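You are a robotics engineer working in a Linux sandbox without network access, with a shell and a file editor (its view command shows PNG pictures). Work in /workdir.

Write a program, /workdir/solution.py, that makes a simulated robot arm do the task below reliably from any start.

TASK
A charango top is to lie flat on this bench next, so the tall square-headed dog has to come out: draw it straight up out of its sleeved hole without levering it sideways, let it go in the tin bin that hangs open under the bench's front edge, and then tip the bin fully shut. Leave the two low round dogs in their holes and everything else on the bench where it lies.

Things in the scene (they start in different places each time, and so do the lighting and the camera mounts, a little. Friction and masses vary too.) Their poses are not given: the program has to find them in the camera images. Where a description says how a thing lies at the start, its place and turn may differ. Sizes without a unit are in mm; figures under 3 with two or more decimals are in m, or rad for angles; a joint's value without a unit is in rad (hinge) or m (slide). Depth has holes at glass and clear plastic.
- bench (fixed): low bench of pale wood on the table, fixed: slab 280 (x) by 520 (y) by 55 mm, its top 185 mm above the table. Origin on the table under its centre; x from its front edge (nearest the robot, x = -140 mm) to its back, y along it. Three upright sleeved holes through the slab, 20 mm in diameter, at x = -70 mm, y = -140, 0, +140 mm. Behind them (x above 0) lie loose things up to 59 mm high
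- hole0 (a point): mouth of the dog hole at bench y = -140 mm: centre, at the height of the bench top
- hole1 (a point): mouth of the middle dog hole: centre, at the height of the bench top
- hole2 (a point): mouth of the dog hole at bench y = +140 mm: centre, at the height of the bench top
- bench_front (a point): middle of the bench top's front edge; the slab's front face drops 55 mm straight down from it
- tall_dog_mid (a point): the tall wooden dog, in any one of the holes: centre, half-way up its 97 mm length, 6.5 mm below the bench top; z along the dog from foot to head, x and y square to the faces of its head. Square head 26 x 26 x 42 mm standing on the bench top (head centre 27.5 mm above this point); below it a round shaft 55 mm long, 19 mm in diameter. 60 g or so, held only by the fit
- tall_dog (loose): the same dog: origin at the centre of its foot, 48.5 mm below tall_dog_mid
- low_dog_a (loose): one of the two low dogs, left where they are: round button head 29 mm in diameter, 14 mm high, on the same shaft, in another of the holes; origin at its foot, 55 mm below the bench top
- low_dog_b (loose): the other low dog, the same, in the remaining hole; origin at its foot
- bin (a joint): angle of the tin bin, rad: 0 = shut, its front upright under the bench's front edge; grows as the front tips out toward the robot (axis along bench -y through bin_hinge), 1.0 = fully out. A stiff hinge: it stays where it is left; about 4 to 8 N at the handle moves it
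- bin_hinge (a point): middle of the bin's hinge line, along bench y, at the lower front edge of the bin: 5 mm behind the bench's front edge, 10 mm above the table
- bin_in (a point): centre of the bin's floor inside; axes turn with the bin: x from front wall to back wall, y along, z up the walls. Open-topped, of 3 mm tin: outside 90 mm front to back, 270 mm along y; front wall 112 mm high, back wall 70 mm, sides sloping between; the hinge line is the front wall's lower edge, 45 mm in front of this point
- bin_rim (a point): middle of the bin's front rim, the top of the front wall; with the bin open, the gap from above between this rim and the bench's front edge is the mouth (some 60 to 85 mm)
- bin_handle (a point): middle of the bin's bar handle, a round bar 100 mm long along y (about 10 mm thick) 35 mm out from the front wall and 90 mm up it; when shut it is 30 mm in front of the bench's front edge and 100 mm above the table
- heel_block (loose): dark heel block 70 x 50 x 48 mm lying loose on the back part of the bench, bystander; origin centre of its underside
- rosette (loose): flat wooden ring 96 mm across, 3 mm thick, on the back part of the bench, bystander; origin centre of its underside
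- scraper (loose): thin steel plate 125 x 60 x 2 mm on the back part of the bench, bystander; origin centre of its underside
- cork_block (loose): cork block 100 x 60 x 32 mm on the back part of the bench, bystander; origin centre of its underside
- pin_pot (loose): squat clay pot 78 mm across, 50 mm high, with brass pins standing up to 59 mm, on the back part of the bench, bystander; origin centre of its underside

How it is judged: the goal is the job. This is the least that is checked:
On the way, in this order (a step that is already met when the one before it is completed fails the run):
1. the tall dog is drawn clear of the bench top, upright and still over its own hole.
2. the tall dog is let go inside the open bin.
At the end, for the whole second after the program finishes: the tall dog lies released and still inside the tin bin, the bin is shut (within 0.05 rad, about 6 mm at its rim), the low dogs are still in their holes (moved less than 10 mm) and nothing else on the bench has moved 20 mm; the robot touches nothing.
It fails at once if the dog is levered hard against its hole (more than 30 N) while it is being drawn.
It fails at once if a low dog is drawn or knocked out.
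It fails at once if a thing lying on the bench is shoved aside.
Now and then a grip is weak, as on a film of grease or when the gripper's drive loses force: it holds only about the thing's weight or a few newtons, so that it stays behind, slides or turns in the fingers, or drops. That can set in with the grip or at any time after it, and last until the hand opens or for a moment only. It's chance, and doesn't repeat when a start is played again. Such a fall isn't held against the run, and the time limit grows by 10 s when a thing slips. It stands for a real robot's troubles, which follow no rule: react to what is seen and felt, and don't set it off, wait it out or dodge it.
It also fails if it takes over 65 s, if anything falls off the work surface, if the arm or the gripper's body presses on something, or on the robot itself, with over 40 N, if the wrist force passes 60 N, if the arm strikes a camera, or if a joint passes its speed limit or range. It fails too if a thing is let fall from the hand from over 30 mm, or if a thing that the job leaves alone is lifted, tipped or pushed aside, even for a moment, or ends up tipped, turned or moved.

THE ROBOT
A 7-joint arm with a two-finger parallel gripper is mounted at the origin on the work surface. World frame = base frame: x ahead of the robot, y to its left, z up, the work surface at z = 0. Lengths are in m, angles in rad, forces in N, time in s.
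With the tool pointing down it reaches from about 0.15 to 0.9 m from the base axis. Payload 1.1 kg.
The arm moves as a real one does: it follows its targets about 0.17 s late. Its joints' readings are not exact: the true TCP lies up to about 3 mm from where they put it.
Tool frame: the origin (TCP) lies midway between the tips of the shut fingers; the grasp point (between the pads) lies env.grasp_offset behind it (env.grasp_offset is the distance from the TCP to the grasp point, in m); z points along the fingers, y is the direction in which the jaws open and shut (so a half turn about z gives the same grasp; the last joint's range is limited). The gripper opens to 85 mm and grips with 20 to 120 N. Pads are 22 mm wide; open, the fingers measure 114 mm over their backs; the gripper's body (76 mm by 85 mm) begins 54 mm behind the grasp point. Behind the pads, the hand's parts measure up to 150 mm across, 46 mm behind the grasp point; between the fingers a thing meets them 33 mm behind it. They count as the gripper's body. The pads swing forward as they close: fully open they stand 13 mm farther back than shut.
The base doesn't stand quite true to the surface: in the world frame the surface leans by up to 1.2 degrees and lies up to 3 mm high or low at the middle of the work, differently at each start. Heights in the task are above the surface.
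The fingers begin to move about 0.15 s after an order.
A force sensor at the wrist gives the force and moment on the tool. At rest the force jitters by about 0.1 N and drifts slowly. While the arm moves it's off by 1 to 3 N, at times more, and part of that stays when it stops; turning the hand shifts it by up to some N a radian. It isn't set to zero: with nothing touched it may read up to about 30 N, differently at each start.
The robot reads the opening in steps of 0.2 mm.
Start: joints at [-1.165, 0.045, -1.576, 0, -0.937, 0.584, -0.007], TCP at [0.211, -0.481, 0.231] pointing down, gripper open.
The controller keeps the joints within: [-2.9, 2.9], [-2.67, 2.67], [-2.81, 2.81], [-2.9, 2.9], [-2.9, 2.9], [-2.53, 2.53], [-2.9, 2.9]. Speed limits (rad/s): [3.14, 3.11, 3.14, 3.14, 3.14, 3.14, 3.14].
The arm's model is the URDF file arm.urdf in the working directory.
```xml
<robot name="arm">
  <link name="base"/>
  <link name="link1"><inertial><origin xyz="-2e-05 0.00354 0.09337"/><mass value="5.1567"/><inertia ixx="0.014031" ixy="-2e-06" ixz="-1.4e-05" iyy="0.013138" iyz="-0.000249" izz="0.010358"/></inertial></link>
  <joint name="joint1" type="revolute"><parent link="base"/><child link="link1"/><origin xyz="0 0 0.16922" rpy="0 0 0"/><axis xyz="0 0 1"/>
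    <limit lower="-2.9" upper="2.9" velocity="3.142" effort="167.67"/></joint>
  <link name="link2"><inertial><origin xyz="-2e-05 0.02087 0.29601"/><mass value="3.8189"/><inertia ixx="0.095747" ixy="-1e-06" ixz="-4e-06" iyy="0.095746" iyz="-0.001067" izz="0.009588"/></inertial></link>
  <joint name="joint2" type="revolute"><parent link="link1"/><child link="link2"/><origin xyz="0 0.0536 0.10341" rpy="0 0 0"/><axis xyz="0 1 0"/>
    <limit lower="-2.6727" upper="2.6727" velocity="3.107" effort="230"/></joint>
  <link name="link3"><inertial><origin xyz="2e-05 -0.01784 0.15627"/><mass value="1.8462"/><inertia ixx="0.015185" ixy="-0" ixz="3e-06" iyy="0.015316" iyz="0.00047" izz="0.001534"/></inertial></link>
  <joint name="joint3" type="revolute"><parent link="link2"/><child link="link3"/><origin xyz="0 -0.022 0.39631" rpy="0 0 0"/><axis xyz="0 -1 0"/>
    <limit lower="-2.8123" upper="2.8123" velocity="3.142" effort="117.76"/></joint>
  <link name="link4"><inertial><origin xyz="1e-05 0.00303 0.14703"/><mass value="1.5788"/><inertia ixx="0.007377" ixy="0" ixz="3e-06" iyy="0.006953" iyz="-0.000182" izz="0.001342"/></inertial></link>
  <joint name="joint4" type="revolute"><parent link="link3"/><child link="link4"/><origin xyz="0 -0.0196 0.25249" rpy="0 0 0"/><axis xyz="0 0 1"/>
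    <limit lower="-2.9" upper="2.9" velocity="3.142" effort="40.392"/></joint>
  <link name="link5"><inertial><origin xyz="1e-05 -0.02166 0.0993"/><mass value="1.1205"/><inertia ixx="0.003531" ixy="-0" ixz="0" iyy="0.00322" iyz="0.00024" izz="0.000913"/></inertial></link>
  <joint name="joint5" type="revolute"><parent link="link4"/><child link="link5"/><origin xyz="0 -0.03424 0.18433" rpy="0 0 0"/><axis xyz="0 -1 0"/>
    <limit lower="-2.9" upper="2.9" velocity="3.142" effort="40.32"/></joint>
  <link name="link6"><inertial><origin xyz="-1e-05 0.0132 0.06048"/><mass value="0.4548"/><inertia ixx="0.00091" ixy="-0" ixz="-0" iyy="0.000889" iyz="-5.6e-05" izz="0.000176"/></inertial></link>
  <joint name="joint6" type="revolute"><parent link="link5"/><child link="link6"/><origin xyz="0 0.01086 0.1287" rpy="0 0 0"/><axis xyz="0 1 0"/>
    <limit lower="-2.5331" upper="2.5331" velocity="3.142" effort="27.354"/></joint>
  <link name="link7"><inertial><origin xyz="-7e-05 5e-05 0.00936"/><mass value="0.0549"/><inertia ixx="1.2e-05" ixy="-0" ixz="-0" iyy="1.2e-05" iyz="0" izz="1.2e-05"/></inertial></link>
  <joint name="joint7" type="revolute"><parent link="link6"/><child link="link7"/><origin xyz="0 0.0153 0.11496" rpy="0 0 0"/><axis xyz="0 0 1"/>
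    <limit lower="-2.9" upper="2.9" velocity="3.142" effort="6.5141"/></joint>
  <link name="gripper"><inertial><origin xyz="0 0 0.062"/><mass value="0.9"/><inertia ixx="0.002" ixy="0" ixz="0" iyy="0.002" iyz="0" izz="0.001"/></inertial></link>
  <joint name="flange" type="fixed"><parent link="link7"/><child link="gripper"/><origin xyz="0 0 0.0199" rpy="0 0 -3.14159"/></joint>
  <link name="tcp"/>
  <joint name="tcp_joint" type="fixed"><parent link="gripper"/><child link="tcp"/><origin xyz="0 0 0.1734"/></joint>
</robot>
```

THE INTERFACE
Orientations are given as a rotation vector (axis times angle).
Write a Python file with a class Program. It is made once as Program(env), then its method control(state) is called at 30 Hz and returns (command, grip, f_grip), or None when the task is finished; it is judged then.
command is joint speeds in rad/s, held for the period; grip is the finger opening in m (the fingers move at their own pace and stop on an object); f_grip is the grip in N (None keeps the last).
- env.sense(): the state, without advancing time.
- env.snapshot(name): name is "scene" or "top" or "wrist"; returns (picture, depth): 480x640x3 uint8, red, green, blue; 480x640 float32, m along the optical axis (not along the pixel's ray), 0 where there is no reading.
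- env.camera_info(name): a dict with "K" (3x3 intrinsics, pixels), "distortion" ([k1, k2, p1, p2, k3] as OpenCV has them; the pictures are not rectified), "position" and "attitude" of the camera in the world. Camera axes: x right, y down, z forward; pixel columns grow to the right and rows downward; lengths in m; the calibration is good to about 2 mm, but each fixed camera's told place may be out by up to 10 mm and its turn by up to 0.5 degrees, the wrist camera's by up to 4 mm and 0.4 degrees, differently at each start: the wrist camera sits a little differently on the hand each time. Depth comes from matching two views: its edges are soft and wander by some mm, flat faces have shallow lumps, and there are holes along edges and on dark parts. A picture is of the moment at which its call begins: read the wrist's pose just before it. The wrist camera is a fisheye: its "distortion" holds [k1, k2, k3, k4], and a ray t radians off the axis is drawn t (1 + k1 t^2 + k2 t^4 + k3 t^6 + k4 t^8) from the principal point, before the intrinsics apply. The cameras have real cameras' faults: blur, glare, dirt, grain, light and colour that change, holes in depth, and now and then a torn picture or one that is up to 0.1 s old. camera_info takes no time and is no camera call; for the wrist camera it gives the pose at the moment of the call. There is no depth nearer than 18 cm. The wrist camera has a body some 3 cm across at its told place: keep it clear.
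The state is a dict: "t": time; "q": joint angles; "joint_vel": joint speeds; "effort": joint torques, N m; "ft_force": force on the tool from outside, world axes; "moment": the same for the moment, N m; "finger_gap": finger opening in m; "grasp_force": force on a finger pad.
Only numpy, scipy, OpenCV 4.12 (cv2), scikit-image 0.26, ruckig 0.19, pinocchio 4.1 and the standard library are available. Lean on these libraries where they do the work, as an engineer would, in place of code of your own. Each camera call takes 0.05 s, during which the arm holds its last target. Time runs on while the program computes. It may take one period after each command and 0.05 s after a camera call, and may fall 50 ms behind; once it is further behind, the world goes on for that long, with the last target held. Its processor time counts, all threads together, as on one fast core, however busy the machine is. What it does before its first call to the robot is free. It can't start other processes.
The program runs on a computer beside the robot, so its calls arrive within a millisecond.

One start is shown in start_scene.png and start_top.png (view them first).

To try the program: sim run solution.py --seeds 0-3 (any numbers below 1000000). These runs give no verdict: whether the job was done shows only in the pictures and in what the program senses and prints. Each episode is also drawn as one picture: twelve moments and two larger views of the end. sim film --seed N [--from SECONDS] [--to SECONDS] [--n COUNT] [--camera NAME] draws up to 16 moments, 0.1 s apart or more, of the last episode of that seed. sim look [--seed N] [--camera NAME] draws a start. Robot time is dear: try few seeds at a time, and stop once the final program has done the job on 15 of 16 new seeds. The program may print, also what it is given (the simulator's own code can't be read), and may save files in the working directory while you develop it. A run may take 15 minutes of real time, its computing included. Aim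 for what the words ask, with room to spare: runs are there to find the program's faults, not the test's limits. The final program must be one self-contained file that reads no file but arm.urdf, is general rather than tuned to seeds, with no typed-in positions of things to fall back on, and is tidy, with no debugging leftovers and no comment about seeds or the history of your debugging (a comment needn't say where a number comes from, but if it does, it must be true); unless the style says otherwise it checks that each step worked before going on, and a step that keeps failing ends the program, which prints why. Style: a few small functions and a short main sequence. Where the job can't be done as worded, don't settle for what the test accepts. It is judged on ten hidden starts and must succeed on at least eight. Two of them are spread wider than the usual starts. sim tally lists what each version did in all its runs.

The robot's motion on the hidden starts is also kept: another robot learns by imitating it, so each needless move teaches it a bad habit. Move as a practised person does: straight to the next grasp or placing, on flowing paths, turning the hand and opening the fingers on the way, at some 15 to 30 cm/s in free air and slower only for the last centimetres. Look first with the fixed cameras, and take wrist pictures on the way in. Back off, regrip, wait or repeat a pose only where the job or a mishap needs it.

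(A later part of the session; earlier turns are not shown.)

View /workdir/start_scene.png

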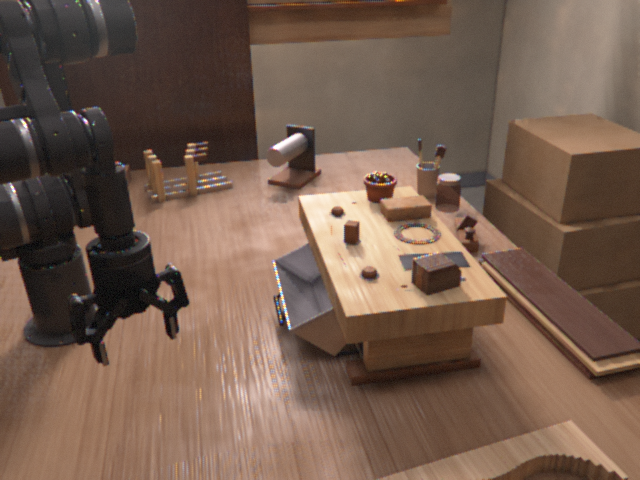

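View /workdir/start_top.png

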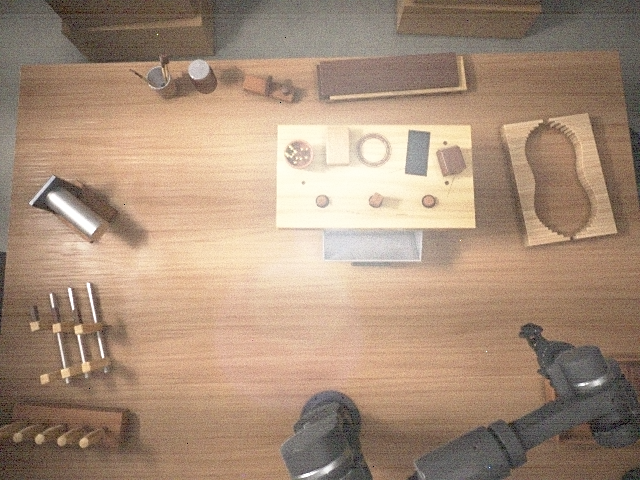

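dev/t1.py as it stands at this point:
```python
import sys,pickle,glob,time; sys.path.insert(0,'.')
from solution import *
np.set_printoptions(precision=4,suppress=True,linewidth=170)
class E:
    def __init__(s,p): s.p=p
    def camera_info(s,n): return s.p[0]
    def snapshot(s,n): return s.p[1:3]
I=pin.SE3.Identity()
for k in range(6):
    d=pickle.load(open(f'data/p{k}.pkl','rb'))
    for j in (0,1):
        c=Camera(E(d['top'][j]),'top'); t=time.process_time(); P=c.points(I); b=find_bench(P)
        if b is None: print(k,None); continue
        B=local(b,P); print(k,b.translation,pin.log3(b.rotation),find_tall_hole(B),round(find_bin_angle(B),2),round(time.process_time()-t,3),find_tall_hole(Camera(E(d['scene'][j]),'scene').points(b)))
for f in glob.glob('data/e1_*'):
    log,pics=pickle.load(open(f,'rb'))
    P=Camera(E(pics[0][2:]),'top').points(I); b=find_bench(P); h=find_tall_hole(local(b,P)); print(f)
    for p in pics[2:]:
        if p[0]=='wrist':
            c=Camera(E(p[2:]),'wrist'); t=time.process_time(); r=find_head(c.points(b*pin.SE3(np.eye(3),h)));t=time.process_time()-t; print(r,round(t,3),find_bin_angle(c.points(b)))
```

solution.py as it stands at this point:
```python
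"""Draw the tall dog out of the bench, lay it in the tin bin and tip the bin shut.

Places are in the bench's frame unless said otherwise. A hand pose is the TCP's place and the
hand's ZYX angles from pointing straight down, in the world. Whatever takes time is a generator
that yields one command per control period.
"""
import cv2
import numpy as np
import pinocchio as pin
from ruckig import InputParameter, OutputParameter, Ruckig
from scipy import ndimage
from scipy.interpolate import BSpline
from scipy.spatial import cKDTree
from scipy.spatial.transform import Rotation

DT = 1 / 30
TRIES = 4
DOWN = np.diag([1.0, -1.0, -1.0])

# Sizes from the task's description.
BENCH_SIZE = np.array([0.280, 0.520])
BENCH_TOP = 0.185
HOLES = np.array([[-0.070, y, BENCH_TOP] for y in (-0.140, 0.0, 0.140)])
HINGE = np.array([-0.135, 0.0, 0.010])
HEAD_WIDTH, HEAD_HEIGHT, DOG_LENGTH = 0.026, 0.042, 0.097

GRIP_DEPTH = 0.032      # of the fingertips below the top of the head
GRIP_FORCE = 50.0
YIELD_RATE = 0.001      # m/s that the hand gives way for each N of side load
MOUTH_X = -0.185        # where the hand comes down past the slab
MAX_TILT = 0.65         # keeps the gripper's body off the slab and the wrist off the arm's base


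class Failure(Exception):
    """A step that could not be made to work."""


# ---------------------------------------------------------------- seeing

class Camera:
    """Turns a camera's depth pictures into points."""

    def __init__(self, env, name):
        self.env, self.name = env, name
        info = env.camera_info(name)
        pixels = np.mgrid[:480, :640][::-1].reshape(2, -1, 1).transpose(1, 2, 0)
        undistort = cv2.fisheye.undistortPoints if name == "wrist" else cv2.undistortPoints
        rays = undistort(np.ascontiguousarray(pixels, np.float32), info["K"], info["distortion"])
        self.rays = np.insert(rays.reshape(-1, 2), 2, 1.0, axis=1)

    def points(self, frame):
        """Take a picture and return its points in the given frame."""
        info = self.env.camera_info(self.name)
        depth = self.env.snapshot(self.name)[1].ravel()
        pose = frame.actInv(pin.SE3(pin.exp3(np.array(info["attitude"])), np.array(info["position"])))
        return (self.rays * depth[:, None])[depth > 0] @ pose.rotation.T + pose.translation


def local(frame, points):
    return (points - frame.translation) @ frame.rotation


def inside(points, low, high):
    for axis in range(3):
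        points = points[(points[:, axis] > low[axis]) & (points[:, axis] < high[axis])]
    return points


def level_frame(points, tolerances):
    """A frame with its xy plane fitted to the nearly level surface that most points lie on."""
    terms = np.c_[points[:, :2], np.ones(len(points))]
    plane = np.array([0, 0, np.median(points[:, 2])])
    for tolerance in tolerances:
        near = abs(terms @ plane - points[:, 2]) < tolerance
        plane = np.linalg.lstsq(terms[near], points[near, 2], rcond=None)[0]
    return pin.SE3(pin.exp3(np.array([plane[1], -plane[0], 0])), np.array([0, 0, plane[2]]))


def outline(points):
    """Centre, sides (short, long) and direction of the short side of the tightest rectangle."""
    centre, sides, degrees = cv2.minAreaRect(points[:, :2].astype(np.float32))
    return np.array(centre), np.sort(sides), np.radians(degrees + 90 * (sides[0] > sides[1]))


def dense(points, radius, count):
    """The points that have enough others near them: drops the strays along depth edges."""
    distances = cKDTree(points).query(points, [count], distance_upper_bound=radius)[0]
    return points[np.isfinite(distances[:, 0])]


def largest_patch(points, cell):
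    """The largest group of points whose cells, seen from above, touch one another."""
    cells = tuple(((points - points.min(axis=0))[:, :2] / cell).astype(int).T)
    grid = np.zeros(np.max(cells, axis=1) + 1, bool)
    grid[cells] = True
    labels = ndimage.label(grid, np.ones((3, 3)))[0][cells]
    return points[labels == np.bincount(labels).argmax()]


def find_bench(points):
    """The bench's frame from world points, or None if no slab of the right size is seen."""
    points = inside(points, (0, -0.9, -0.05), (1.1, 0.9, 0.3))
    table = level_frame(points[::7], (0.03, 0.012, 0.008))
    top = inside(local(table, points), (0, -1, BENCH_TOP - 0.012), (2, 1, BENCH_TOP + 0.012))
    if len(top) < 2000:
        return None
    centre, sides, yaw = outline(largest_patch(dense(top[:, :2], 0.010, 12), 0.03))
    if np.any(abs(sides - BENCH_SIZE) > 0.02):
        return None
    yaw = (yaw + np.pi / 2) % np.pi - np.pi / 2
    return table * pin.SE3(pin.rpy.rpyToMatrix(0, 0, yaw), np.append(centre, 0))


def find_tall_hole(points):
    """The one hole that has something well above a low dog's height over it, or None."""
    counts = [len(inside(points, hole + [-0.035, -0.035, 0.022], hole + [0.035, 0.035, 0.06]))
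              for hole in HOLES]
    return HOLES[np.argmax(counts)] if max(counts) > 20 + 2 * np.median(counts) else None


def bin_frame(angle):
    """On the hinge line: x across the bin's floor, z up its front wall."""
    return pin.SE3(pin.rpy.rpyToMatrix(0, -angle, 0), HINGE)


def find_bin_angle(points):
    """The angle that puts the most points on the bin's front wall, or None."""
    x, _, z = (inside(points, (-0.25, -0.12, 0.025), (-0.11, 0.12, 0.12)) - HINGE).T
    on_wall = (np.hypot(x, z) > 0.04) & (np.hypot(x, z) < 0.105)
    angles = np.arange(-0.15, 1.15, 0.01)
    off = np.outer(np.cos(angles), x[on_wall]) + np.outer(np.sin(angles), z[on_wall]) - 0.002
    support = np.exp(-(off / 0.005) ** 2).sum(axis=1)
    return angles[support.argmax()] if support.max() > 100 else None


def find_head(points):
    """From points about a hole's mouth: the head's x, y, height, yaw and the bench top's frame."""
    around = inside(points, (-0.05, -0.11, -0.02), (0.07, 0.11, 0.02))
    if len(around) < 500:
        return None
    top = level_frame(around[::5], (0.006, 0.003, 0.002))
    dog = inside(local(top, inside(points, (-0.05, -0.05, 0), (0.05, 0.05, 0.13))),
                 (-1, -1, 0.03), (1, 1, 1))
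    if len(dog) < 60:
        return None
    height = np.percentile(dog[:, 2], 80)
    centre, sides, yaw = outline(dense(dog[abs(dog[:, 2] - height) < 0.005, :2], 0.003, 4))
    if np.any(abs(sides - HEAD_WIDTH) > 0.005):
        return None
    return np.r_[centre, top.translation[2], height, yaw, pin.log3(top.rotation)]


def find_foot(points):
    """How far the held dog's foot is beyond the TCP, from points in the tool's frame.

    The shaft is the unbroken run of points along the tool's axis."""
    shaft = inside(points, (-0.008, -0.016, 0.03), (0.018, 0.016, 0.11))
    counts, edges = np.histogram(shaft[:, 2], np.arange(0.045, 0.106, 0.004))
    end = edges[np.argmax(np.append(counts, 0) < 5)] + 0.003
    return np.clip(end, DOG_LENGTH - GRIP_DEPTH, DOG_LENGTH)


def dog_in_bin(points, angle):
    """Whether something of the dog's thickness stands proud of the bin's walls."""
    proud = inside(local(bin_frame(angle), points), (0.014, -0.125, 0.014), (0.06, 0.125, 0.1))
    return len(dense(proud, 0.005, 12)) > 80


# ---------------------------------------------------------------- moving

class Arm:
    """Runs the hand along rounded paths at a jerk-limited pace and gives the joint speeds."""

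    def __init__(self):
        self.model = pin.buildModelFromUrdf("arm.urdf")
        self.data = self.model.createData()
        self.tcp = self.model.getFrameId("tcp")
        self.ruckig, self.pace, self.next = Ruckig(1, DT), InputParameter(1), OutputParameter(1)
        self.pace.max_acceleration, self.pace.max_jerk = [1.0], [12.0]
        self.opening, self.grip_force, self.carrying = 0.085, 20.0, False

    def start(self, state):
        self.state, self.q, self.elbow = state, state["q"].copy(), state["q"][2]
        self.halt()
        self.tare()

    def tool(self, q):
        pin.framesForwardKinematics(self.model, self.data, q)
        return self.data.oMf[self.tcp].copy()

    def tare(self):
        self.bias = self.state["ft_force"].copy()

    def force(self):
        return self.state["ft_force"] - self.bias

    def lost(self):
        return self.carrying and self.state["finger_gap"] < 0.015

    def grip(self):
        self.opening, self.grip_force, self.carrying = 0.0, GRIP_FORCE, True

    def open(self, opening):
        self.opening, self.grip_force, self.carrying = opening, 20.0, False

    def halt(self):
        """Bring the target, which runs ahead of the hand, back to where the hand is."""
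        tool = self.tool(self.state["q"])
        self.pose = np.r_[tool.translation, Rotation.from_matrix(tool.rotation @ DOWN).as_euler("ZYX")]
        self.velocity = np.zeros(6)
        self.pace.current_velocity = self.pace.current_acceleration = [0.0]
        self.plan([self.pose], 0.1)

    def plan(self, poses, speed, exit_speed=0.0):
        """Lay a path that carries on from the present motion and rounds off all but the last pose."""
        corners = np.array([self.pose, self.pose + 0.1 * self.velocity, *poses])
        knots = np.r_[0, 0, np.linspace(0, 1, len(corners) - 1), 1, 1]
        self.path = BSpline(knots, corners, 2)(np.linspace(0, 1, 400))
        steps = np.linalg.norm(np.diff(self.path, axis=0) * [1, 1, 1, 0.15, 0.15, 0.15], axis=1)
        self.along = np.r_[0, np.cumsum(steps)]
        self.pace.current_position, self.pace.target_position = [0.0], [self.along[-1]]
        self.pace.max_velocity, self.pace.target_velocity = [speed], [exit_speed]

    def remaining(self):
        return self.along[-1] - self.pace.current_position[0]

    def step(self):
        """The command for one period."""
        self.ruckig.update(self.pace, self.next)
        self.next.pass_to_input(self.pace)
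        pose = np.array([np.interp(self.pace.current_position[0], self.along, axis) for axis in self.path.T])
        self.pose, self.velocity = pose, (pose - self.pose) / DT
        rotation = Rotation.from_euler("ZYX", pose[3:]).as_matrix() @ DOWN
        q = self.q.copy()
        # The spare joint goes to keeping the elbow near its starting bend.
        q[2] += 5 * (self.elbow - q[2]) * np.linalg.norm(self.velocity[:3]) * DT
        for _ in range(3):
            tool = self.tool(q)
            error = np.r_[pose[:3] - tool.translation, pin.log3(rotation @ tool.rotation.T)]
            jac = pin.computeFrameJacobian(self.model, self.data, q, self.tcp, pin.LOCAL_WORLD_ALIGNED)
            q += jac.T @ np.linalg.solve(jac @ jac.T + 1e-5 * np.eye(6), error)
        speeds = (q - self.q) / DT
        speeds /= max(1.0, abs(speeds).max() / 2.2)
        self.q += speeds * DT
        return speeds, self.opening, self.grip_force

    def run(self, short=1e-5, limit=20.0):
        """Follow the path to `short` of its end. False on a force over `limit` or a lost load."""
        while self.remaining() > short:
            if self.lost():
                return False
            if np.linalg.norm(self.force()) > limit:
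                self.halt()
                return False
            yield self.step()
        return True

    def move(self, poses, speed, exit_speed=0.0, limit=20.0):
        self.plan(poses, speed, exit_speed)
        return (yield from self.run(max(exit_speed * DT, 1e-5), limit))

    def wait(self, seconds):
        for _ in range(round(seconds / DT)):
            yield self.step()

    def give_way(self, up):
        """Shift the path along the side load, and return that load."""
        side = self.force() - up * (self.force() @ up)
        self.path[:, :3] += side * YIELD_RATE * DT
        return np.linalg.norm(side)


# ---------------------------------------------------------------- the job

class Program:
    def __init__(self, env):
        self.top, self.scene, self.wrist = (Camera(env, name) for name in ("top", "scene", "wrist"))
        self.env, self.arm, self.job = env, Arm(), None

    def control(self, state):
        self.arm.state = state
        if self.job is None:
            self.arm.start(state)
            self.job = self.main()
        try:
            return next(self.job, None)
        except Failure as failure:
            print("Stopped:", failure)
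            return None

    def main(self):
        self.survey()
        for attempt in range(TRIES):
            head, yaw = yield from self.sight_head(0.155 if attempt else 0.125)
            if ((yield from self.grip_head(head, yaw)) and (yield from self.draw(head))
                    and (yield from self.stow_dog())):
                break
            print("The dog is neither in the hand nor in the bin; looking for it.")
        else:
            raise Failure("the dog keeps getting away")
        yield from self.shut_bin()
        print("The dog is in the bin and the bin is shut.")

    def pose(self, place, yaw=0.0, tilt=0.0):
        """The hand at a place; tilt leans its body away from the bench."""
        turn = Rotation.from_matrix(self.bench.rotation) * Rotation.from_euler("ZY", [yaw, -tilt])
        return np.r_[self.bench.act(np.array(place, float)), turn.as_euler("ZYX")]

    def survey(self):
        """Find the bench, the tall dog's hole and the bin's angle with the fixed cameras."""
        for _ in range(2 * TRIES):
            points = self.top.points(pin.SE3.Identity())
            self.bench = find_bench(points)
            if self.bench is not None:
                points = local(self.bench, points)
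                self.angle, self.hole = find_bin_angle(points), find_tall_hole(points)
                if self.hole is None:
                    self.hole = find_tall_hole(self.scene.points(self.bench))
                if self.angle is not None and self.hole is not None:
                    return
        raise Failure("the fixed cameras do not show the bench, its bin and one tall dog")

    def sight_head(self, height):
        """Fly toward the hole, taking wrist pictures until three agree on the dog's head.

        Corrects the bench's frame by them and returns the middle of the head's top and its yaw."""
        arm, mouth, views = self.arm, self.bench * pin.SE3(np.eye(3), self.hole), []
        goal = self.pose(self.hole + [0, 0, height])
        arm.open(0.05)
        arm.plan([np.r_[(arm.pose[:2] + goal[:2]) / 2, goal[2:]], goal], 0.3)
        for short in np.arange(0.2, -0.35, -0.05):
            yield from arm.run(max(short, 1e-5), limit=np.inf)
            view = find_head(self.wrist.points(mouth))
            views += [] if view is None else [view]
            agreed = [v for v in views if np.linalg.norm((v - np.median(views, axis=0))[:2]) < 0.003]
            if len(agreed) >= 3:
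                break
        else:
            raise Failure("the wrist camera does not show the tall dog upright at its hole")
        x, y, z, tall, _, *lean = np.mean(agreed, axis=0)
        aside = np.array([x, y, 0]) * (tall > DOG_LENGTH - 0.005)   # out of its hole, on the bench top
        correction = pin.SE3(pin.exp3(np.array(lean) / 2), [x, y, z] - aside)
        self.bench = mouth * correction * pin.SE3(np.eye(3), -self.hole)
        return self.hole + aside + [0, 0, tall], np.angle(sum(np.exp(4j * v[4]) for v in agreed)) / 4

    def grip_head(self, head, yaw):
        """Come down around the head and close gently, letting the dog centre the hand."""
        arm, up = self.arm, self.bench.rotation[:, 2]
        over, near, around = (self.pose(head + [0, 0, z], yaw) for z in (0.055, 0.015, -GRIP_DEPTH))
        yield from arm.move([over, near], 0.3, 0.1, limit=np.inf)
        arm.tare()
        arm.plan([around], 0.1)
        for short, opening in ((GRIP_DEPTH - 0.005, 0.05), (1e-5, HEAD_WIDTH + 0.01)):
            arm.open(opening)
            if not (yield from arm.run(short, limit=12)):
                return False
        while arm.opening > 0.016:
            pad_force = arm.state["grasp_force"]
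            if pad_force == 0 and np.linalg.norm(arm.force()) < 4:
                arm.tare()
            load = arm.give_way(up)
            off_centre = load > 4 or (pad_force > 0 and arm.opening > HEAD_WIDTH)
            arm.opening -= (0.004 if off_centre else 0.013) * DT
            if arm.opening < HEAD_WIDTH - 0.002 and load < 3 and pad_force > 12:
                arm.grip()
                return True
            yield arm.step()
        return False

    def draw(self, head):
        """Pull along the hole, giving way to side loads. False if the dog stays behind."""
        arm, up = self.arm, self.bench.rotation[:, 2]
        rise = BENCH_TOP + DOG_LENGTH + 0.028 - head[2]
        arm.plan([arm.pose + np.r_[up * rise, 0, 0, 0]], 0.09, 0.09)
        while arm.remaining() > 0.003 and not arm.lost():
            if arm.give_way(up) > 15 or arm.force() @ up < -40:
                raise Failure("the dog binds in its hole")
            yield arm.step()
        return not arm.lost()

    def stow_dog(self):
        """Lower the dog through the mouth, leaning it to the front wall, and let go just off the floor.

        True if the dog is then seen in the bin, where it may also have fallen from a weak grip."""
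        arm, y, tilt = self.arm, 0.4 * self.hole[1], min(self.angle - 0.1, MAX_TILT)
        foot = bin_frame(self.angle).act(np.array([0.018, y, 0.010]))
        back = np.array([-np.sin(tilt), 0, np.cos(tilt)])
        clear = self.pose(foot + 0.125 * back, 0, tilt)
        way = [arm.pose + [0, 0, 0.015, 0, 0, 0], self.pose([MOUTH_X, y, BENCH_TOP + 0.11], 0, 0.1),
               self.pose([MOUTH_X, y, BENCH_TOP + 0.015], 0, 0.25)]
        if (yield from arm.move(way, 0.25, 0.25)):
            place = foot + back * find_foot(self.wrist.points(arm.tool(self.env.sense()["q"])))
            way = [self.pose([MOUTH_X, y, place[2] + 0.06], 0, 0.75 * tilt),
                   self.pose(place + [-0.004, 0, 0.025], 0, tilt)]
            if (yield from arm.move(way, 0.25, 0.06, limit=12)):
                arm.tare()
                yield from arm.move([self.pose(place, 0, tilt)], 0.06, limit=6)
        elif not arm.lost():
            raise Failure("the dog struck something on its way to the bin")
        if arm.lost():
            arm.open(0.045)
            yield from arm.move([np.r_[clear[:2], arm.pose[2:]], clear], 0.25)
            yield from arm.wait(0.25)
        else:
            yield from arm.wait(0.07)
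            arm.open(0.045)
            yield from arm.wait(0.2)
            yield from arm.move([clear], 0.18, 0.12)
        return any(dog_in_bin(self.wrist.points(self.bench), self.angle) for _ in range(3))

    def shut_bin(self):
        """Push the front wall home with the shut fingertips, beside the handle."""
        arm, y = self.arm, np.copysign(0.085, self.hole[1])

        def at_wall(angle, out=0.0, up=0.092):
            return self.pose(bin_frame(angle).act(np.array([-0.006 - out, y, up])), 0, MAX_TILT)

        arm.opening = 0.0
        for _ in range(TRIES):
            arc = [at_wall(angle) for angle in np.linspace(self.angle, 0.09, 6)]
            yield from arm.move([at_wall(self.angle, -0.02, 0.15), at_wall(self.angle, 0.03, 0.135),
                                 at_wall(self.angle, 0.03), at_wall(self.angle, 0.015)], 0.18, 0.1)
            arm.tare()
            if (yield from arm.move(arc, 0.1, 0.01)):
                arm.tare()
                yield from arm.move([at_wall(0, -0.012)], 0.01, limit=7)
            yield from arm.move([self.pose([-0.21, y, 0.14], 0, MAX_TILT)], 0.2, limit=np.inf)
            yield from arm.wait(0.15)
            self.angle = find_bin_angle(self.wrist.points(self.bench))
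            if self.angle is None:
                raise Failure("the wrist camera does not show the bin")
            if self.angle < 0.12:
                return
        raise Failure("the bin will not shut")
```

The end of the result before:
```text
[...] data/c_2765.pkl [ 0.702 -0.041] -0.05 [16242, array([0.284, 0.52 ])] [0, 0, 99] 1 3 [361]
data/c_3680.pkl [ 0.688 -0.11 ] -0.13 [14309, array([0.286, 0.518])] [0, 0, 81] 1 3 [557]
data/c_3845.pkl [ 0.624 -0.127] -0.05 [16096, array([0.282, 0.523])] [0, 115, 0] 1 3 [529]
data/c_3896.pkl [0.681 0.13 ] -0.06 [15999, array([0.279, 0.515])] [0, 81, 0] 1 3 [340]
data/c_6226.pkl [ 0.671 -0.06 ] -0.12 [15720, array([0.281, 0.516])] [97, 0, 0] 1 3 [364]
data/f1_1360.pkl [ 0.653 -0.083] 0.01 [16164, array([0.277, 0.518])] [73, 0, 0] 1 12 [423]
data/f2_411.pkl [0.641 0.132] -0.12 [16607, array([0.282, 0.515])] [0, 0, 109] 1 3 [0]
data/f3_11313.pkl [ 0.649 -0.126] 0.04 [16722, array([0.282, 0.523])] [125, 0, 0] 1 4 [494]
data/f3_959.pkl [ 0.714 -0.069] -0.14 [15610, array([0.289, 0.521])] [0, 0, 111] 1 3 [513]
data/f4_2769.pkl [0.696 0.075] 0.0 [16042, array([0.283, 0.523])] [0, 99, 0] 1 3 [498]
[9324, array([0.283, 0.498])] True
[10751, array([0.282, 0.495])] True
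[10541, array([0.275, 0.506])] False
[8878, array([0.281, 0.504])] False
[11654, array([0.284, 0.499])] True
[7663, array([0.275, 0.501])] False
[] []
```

```bash
cd /workdir; python - <<'E'
s=open('solution.py').read()
s=s.replace("abs(sides - BENCH_SIZE) > 0.02)","abs(sides - BENCH_SIZE) > [0.015, 0.035])")
s=s.replace('''        for _ in range(2 * TRIES):
            points = self.top.points(pin.SE3.Identity())
''','''        for camera in TRIES * [self.top] + TRIES * [self.scene]:
            points = camera.points(pin.SE3.Identity())
''')
s=s.replace('''            yield from arm.move([np.r_[clear[:2], arm.pose[2:]], clear], 0.25)
''','''            over = clear + [0, 0, max(0, arm.pose[2] - clear[2]), 0, 0, 0]
            yield from arm.move([over, clear], 0.25)
''')
a=s.index('        arm.opening = 0.0\n        for _ in range(TRIES):')
s=s[:a]+'''        arm.opening = 0.0
        way = [at_wall(self.angle, -0.02, 0.15)]
        for _ in range(TRIES):
            way += [at_wall(self.angle, 0.03, 0.135), at_wall(self.angle, 0.03), at_wall(self.angle, 0.015)]
            arc = [at_wall(angle) for angle in np.linspace(self.angle, 0.09, 6)]
            arm.tare()
            if (yield from arm.move(way, 0.18, 0.1)) and (yield from arm.move(arc, 0.1, 0.01)):
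                arm.tare()
                yield from arm.move([at_wall(0, -0.012)], 0.01, limit=7)    # ends on the bin's stop
            away = np.r_[self.bench.rotation @ [-0.06, 0, 0.04], 0, 0, 0]
            yield from arm.move([arm.pose + away], 0.2, limit=np.inf)
            yield from arm.wait(0.15)
            self.angle, way = find_bin_angle(self.wrist.points(self.bench)), []
            if self.angle is None:
                raise Failure("the wrist camera does not show the bin")
            if self.angle < 0.12:       # as near to shut as the picture can tell
                return
        raise Failure("the bin will not shut")
'''
s=s.replace('''    """From points about a hole's mouth: the head's x, y, height, yaw and the bench top's frame."""''','''    """From points in the frame of a hole's mouth, the upright dog there, or None.

    Gives its x and y, the bench top's z, the head's height and yaw, and the bench top's lean (3)."""''')
open('solution.py','w').write(s)
E
cat solution.py; python - <<'E'
import sys,pickle; sys.path.insert(0,'/workdir')
from solution import *
class E:
    def __init__(s,p): s.p=p
    def camera_info(s,n): return s.p[0]
    def snapshot(s,n): return s.p[1:3]
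for k in range(6):
    d=pickle.load(open(f'data/p{k}.pkl','rb')); o=[]
    for n in('top','scene'):
        P=Camera(E(d[n][0]),n).points(pin.SE3.Identity()); b=find_bench(P); B=local(b,P); o+=[b.translation[:2].round(3),pin.log3(b.rotation)[2].round(3),round(find_bin_angle(B),2),find_tall_hole(B)[1]]
    print(*o)
E
```

```text
"""Draw the tall dog out of the bench, lay it in the tin bin and tip the bin shut.

Places are in the bench's frame unless said otherwise. A hand pose is the TCP's place and the
hand's ZYX angles from pointing straight down, in the world. Whatever takes time is a generator
that yields one command per control period.
"""
import cv2
import numpy as np
import pinocchio as pin
from ruckig import InputParameter, OutputParameter, Ruckig
from scipy import ndimage
from scipy.interpolate import BSpline
from scipy.spatial import cKDTree
from scipy.spatial.transform import Rotation

DT = 1 / 30
TRIES = 4
DOWN = np.diag([1.0, -1.0, -1.0])

# Sizes from the task's description.
BENCH_SIZE = np.array([0.280, 0.520])
BENCH_TOP = 0.185
HOLES = np.array([[-0.070, y, BENCH_TOP] for y in (-0.140, 0.0, 0.140)])
HINGE = np.array([-0.135, 0.0, 0.010])
HEAD_WIDTH, HEAD_HEIGHT, DOG_LENGTH = 0.026, 0.042, 0.097

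GRIP_DEPTH = 0.032      # of the fingertips below the top of the head
GRIP_FORCE = 50.0
YIELD_RATE = 0.001      # m/s that the hand gives way for each N of side load
MOUTH_X = -0.185        # where the hand comes down past the slab
MAX_TILT = 0.65         # keeps the gripper's body off the slab and the wrist off the arm's base


class Failure(Exception):
    """A step that could not be made to work."""


# ---------------------------------------------------------------- seeing

class Camera:
    """Turns a camera's depth pictures into points."""

    def __init__(self, env, name):
        self.env, self.name = env, name
        info = env.camera_info(name)
        pixels = np.mgrid[:480, :640][::-1].reshape(2, -1, 1).transpose(1, 2, 0)
        undistort = cv2.fisheye.undistortPoints if name == "wrist" else cv2.undistortPoints
        rays = undistort(np.ascontiguousarray(pixels, np.float32), info["K"], info["distortion"])
        self.rays = np.insert(rays.reshape(-1, 2), 2, 1.0, axis=1)

    def points(self, frame):
        """Take a picture and return its points in the given frame."""
        info = self.env.camera_info(self.name)
        depth = self.env.snapshot(self.name)[1].ravel()
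        pose = frame.actInv(pin.SE3(pin.exp3(np.array(info["attitude"])), np.array(info["position"])))
        return (self.rays * depth[:, None])[depth > 0] @ pose.rotation.T + pose.translation


def local(frame, points):
    return (points - frame.translation) @ frame.rotation


def inside(points, low, high):
    for axis in range(3):
        points = points[(points[:, axis] > low[axis]) & (points[:, axis] < high[axis])]
    return points


def level_frame(points, tolerances):
    """A frame with its xy plane fitted to the nearly level surface that most points lie on."""
    terms = np.c_[points[:, :2], np.ones(len(points))]
    plane = np.array([0, 0, np.median(points[:, 2])])
    for tolerance in tolerances:
        near = abs(terms @ plane - points[:, 2]) < tolerance
        plane = np.linalg.lstsq(terms[near], points[near, 2], rcond=None)[0]
    return pin.SE3(pin.exp3(np.array([plane[1], -plane[0], 0])), np.array([0, 0, plane[2]]))


def outline(points):
    """Centre, sides (short, long) and direction of the short side of the tightest rectangle."""
    centre, sides, degrees = cv2.minAreaRect(points[:, :2].astype(np.float32))
    return np.array(centre), np.sort(sides), np.radians(degrees + 90 * (sides[0] > sides[1]))


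def dense(points, radius, count):
    """The points that have enough others near them: drops the strays along depth edges."""
    distances = cKDTree(points).query(points, [count], distance_upper_bound=radius)[0]
    return points[np.isfinite(distances[:, 0])]


def largest_patch(points, cell):
    """The largest group of points whose cells, seen from above, touch one another."""
    cells = tuple(((points - points.min(axis=0))[:, :2] / cell).astype(int).T)
    grid = np.zeros(np.max(cells, axis=1) + 1, bool)
    grid[cells] = True
    labels = ndimage.label(grid, np.ones((3, 3)))[0][cells]
    return points[labels == np.bincount(labels).argmax()]


def find_bench(points):
    """The bench's frame from world points, or None if no slab of the right size is seen."""
    points = inside(points, (0, -0.9, -0.05), (1.1, 0.9, 0.3))
    table = level_frame(points[::7], (0.03, 0.012, 0.008))
    top = inside(local(table, points), (0, -1, BENCH_TOP - 0.012), (2, 1, BENCH_TOP + 0.012))
    if len(top) < 2000:
        return None
    centre, sides, yaw = outline(largest_patch(dense(top[:, :2], 0.010, 12), 0.03))
    if np.any(abs(sides - BENCH_SIZE) > [0.015, 0.035]):
        return None
    yaw = (yaw + np.pi / 2) % np.pi - np.pi / 2
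    return table * pin.SE3(pin.rpy.rpyToMatrix(0, 0, yaw), np.append(centre, 0))


def find_tall_hole(points):
    """The one hole that has something well above a low dog's height over it, or None."""
    counts = [len(inside(points, hole + [-0.035, -0.035, 0.022], hole + [0.035, 0.035, 0.06]))
              for hole in HOLES]
    return HOLES[np.argmax(counts)] if max(counts) > 20 + 2 * np.median(counts) else None


def bin_frame(angle):
    """On the hinge line: x across the bin's floor, z up its front wall."""
    return pin.SE3(pin.rpy.rpyToMatrix(0, -angle, 0), HINGE)


def find_bin_angle(points):
    """The angle that puts the most points on the bin's front wall, or None."""
    x, _, z = (inside(points, (-0.25, -0.12, 0.025), (-0.11, 0.12, 0.12)) - HINGE).T
    on_wall = (np.hypot(x, z) > 0.04) & (np.hypot(x, z) < 0.105)
    angles = np.arange(-0.15, 1.15, 0.01)
    off = np.outer(np.cos(angles), x[on_wall]) + np.outer(np.sin(angles), z[on_wall]) - 0.002
    support = np.exp(-(off / 0.005) ** 2).sum(axis=1)
    return angles[support.argmax()] if support.max() > 100 else None


def find_head(points):
    """From points in the frame of a hole's mouth, the upright dog there, or None.

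    Gives its x and y, the bench top's z, the head's height and yaw, and the bench top's lean (3)."""
    around = inside(points, (-0.05, -0.11, -0.02), (0.07, 0.11, 0.02))
    if len(around) < 500:
        return None
    top = level_frame(around[::5], (0.006, 0.003, 0.002))
    dog = inside(local(top, inside(points, (-0.05, -0.05, 0), (0.05, 0.05, 0.13))),
                 (-1, -1, 0.03), (1, 1, 1))
    if len(dog) < 60:
        return None
    height = np.percentile(dog[:, 2], 80)
    centre, sides, yaw = outline(dense(dog[abs(dog[:, 2] - height) < 0.005, :2], 0.003, 4))
    if np.any(abs(sides - HEAD_WIDTH) > 0.005):
        return None
    return np.r_[centre, top.translation[2], height, yaw, pin.log3(top.rotation)]


def find_foot(points):
    """How far the held dog's foot is beyond the TCP, from points in the tool's frame.

    The shaft is the unbroken run of points along the tool's axis."""
    shaft = inside(points, (-0.008, -0.016, 0.03), (0.018, 0.016, 0.11))
    counts, edges = np.histogram(shaft[:, 2], np.arange(0.045, 0.106, 0.004))
    end = edges[np.argmax(np.append(counts, 0) < 5)] + 0.003
    return np.clip(end, DOG_LENGTH - GRIP_DEPTH, DOG_LENGTH)


def dog_in_bin(points, angle):
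    """Whether something of the dog's thickness stands proud of the bin's walls."""
    proud = inside(local(bin_frame(angle), points), (0.014, -0.125, 0.014), (0.06, 0.125, 0.1))
    return len(dense(proud, 0.005, 12)) > 80


# ---------------------------------------------------------------- moving

class Arm:
    """Runs the hand along rounded paths at a jerk-limited pace and gives the joint speeds."""

    def __init__(self):
        self.model = pin.buildModelFromUrdf("arm.urdf")
        self.data = self.model.createData()
        self.tcp = self.model.getFrameId("tcp")
        self.ruckig, self.pace, self.next = Ruckig(1, DT), InputParameter(1), OutputParameter(1)
        self.pace.max_acceleration, self.pace.max_jerk = [1.0], [12.0]
        self.opening, self.grip_force, self.carrying = 0.085, 20.0, False

    def start(self, state):
        self.state, self.q, self.elbow = state, state["q"].copy(), state["q"][2]
        self.halt()
        self.tare()

    def tool(self, q):
        pin.framesForwardKinematics(self.model, self.data, q)
        return self.data.oMf[self.tcp].copy()

    def tare(self):
        self.bias = self.state["ft_force"].copy()

    def force(self):
        return self.state["ft_force"] - self.bias

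    def lost(self):
        return self.carrying and self.state["finger_gap"] < 0.015

    def grip(self):
        self.opening, self.grip_force, self.carrying = 0.0, GRIP_FORCE, True

    def open(self, opening):
        self.opening, self.grip_force, self.carrying = opening, 20.0, False

    def halt(self):
        """Bring the target, which runs ahead of the hand, back to where the hand is."""
        tool = self.tool(self.state["q"])
        self.pose = np.r_[tool.translation, Rotation.from_matrix(tool.rotation @ DOWN).as_euler("ZYX")]
        self.velocity = np.zeros(6)
        self.pace.current_velocity = self.pace.current_acceleration = [0.0]
        self.plan([self.pose], 0.1)

    def plan(self, poses, speed, exit_speed=0.0):
        """Lay a path that carries on from the present motion and rounds off all but the last pose."""
        corners = np.array([self.pose, self.pose + 0.1 * self.velocity, *poses])
        knots = np.r_[0, 0, np.linspace(0, 1, len(corners) - 1), 1, 1]
        self.path = BSpline(knots, corners, 2)(np.linspace(0, 1, 400))
        steps = np.linalg.norm(np.diff(self.path, axis=0) * [1, 1, 1, 0.15, 0.15, 0.15], axis=1)
        self.along = np.r_[0, np.cumsum(steps)]
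        self.pace.current_position, self.pace.target_position = [0.0], [self.along[-1]]
        self.pace.max_velocity, self.pace.target_velocity = [speed], [exit_speed]

    def remaining(self):
        return self.along[-1] - self.pace.current_position[0]

    def step(self):
        """The command for one period."""
        self.ruckig.update(self.pace, self.next)
        self.next.pass_to_input(self.pace)
        pose = np.array([np.interp(self.pace.current_position[0], self.along, axis) for axis in self.path.T])
        self.pose, self.velocity = pose, (pose - self.pose) / DT
        rotation = Rotation.from_euler("ZYX", pose[3:]).as_matrix() @ DOWN
        q = self.q.copy()
        # The spare joint goes to keeping the elbow near its starting bend.
        q[2] += 5 * (self.elbow - q[2]) * np.linalg.norm(self.velocity[:3]) * DT
        for _ in range(3):
            tool = self.tool(q)
            error = np.r_[pose[:3] - tool.translation, pin.log3(rotation @ tool.rotation.T)]
            jac = pin.computeFrameJacobian(self.model, self.data, q, self.tcp, pin.LOCAL_WORLD_ALIGNED)
            q += jac.T @ np.linalg.solve(jac @ jac.T + 1e-5 * np.eye(6), error)
        speeds = (q - self.q) / DT
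        speeds /= max(1.0, abs(speeds).max() / 2.2)
        self.q += speeds * DT
        return speeds, self.opening, self.grip_force

    def run(self, short=1e-5, limit=20.0):
        """Follow the path to `short` of its end. False on a force over `limit` or a lost load."""
        while self.remaining() > short:
            if self.lost():
                return False
            if np.linalg.norm(self.force()) > limit:
                self.halt()
                return False
            yield self.step()
        return True

    def move(self, poses, speed, exit_speed=0.0, limit=20.0):
        self.plan(poses, speed, exit_speed)
        return (yield from self.run(max(exit_speed * DT, 1e-5), limit))

    def wait(self, seconds):
        for _ in range(round(seconds / DT)):
            yield self.step()

    def give_way(self, up):
        """Shift the path along the side load, and return that load."""
        side = self.force() - up * (self.force() @ up)
        self.path[:, :3] += side * YIELD_RATE * DT
        return np.linalg.norm(side)


# ---------------------------------------------------------------- the job

class Program:
    def __init__(self, env):
        self.top, self.scene, self.wrist = (Camera(env, name) for name in ("top", "scene", "wrist"))
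        self.env, self.arm, self.job = env, Arm(), None

    def control(self, state):
        self.arm.state = state
        if self.job is None:
            self.arm.start(state)
            self.job = self.main()
        try:
            return next(self.job, None)
        except Failure as failure:
            print("Stopped:", failure)
            return None

    def main(self):
        self.survey()
        for attempt in range(TRIES):
            head, yaw = yield from self.sight_head(0.155 if attempt else 0.125)
            if ((yield from self.grip_head(head, yaw)) and (yield from self.draw(head))
                    and (yield from self.stow_dog())):
                break
            print("The dog is neither in the hand nor in the bin; looking for it.")
        else:
            raise Failure("the dog keeps getting away")
        yield from self.shut_bin()
        print("The dog is in the bin and the bin is shut.")

    def pose(self, place, yaw=0.0, tilt=0.0):
        """The hand at a place; tilt leans its body away from the bench."""
        turn = Rotation.from_matrix(self.bench.rotation) * Rotation.from_euler("ZY", [yaw, -tilt])
        return np.r_[self.bench.act(np.array(place, float)), turn.as_euler("ZYX")]

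    def survey(self):
        """Find the bench, the tall dog's hole and the bin's angle with the fixed cameras."""
        for camera in TRIES * [self.top] + TRIES * [self.scene]:
            points = camera.points(pin.SE3.Identity())
            self.bench = find_bench(points)
            if self.bench is not None:
                points = local(self.bench, points)
                self.angle, self.hole = find_bin_angle(points), find_tall_hole(points)
                if self.hole is None:
                    self.hole = find_tall_hole(self.scene.points(self.bench))
                if self.angle is not None and self.hole is not None:
                    return
        raise Failure("the fixed cameras do not show the bench, its bin and one tall dog")

    def sight_head(self, height):
        """Fly toward the hole, taking wrist pictures until three agree on the dog's head.

        Corrects the bench's frame by them and returns the middle of the head's top and its yaw."""
        arm, mouth, views = self.arm, self.bench * pin.SE3(np.eye(3), self.hole), []
        goal = self.pose(self.hole + [0, 0, height])
        arm.open(0.05)
        arm.plan([np.r_[(arm.pose[:2] + goal[:2]) / 2, goal[2:]], goal], 0.3)
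        for short in np.arange(0.2, -0.35, -0.05):
            yield from arm.run(max(short, 1e-5), limit=np.inf)
            view = find_head(self.wrist.points(mouth))
            views += [] if view is None else [view]
            agreed = [v for v in views if np.linalg.norm((v - np.median(views, axis=0))[:2]) < 0.003]
            if len(agreed) >= 3:
                break
        else:
            raise Failure("the wrist camera does not show the tall dog upright at its hole")
        x, y, z, tall, _, *lean = np.mean(agreed, axis=0)
        aside = np.array([x, y, 0]) * (tall > DOG_LENGTH - 0.005)   # out of its hole, on the bench top
        correction = pin.SE3(pin.exp3(np.array(lean) / 2), [x, y, z] - aside)
        self.bench = mouth * correction * pin.SE3(np.eye(3), -self.hole)
        return self.hole + aside + [0, 0, tall], np.angle(sum(np.exp(4j * v[4]) for v in agreed)) / 4

    def grip_head(self, head, yaw):
        """Come down around the head and close gently, letting the dog centre the hand."""
        arm, up = self.arm, self.bench.rotation[:, 2]
        over, near, around = (self.pose(head + [0, 0, z], yaw) for z in (0.055, 0.015, -GRIP_DEPTH))
        yield from arm.move([over, near], 0.3, 0.1, limit=np.inf)
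        arm.tare()
        arm.plan([around], 0.1)
        for short, opening in ((GRIP_DEPTH - 0.005, 0.05), (1e-5, HEAD_WIDTH + 0.01)):
            arm.open(opening)
            if not (yield from arm.run(short, limit=12)):
                return False
        while arm.opening > 0.016:
            pad_force = arm.state["grasp_force"]
            if pad_force == 0 and np.linalg.norm(arm.force()) < 4:
                arm.tare()
            load = arm.give_way(up)
            off_centre = load > 4 or (pad_force > 0 and arm.opening > HEAD_WIDTH)
            arm.opening -= (0.004 if off_centre else 0.013) * DT
            if arm.opening < HEAD_WIDTH - 0.002 and load < 3 and pad_force > 12:
                arm.grip()
                return True
            yield arm.step()
        return False

    def draw(self, head):
        """Pull along the hole, giving way to side loads. False if the dog stays behind."""
        arm, up = self.arm, self.bench.rotation[:, 2]
        rise = BENCH_TOP + DOG_LENGTH + 0.028 - head[2]
        arm.plan([arm.pose + np.r_[up * rise, 0, 0, 0]], 0.09, 0.09)
        while arm.remaining() > 0.003 and not arm.lost():
            if arm.give_way(up) > 15 or arm.force() @ up < -40:
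                raise Failure("the dog binds in its hole")
            yield arm.step()
        return not arm.lost()

    def stow_dog(self):
        """Lower the dog through the mouth, leaning it to the front wall, and let go just off the floor.

        True if the dog is then seen in the bin, where it may also have fallen from a weak grip."""
        arm, y, tilt = self.arm, 0.4 * self.hole[1], min(self.angle - 0.1, MAX_TILT)
        foot = bin_frame(self.angle).act(np.array([0.018, y, 0.010]))
        back = np.array([-np.sin(tilt), 0, np.cos(tilt)])
        clear = self.pose(foot + 0.125 * back, 0, tilt)
        way = [arm.pose + [0, 0, 0.015, 0, 0, 0], self.pose([MOUTH_X, y, BENCH_TOP + 0.11], 0, 0.1),
               self.pose([MOUTH_X, y, BENCH_TOP + 0.015], 0, 0.25)]
        if (yield from arm.move(way, 0.25, 0.25)):
            place = foot + back * find_foot(self.wrist.points(arm.tool(self.env.sense()["q"])))
            way = [self.pose([MOUTH_X, y, place[2] + 0.06], 0, 0.75 * tilt),
                   self.pose(place + [-0.004, 0, 0.025], 0, tilt)]
            if (yield from arm.move(way, 0.25, 0.06, limit=12)):
                arm.tare()
                yield from arm.move([self.pose(place, 0, tilt)], 0.06, limit=6)
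        elif not arm.lost():
            raise Failure("the dog struck something on its way to the bin")
        if arm.lost():
            arm.open(0.045)
            over = clear + [0, 0, max(0, arm.pose[2] - clear[2]), 0, 0, 0]
            yield from arm.move([over, clear], 0.25)
            yield from arm.wait(0.25)
        else:
            yield from arm.wait(0.07)
            arm.open(0.045)
            yield from arm.wait(0.2)
            yield from arm.move([clear], 0.18, 0.12)
        return any(dog_in_bin(self.wrist.points(self.bench), self.angle) for _ in range(3))

    def shut_bin(self):
        """Push the front wall home with the shut fingertips, beside the handle."""
        arm, y = self.arm, np.copysign(0.085, self.hole[1])

        def at_wall(angle, out=0.0, up=0.092):
            return self.pose(bin_frame(angle).act(np.array([-0.006 - out, y, up])), 0, MAX_TILT)

        arm.opening = 0.0
        way = [at_wall(self.angle, -0.02, 0.15)]
        for _ in range(TRIES):
            way += [at_wall(self.angle, 0.03, 0.135), at_wall(self.angle, 0.03), at_wall(self.angle, 0.015)]
            arc = [at_wall(angle) for angle in np.linspace(self.angle, 0.09, 6)]
            arm.tare()
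            if (yield from arm.move(way, 0.18, 0.1)) and (yield from arm.move(arc, 0.1, 0.01)):
                arm.tare()
                yield from arm.move([at_wall(0, -0.012)], 0.01, limit=7)    # ends on the bin's stop
            away = np.r_[self.bench.rotation @ [-0.06, 0, 0.04], 0, 0, 0]
            yield from arm.move([arm.pose + away], 0.2, limit=np.inf)
            yield from arm.wait(0.15)
            self.angle, way = find_bin_angle(self.wrist.points(self.bench)), []
            if self.angle is None:
                raise Failure("the wrist camera does not show the bin")
            if self.angle < 0.12:       # as near to shut as the picture can tell
                return
        raise Failure("the bin will not shut")
[0.643 0.042] 0.137 0.75 0.0 [0.651 0.007] 0.153 0.71 0.0
[ 0.719 -0.017] 0.027 0.82 0.14 [ 0.716 -0.026] 0.017 0.81 0.14
[ 0.678 -0.006] -0.124 0.78 -0.14 [ 0.663 -0.014] -0.118 0.78 -0.14
[0.706 0.062] -0.15 0.87 -0.14 [0.693 0.037] -0.161 0.86 -0.14
[ 0.664 -0.026] -0.136 0.76 0.0 [ 0.664 -0.046] -0.127 0.81 0.0
[0.659 0.128] -0.066 0.7 -0.14 [0.657 0.109] -0.065 0.75 -0.14
```

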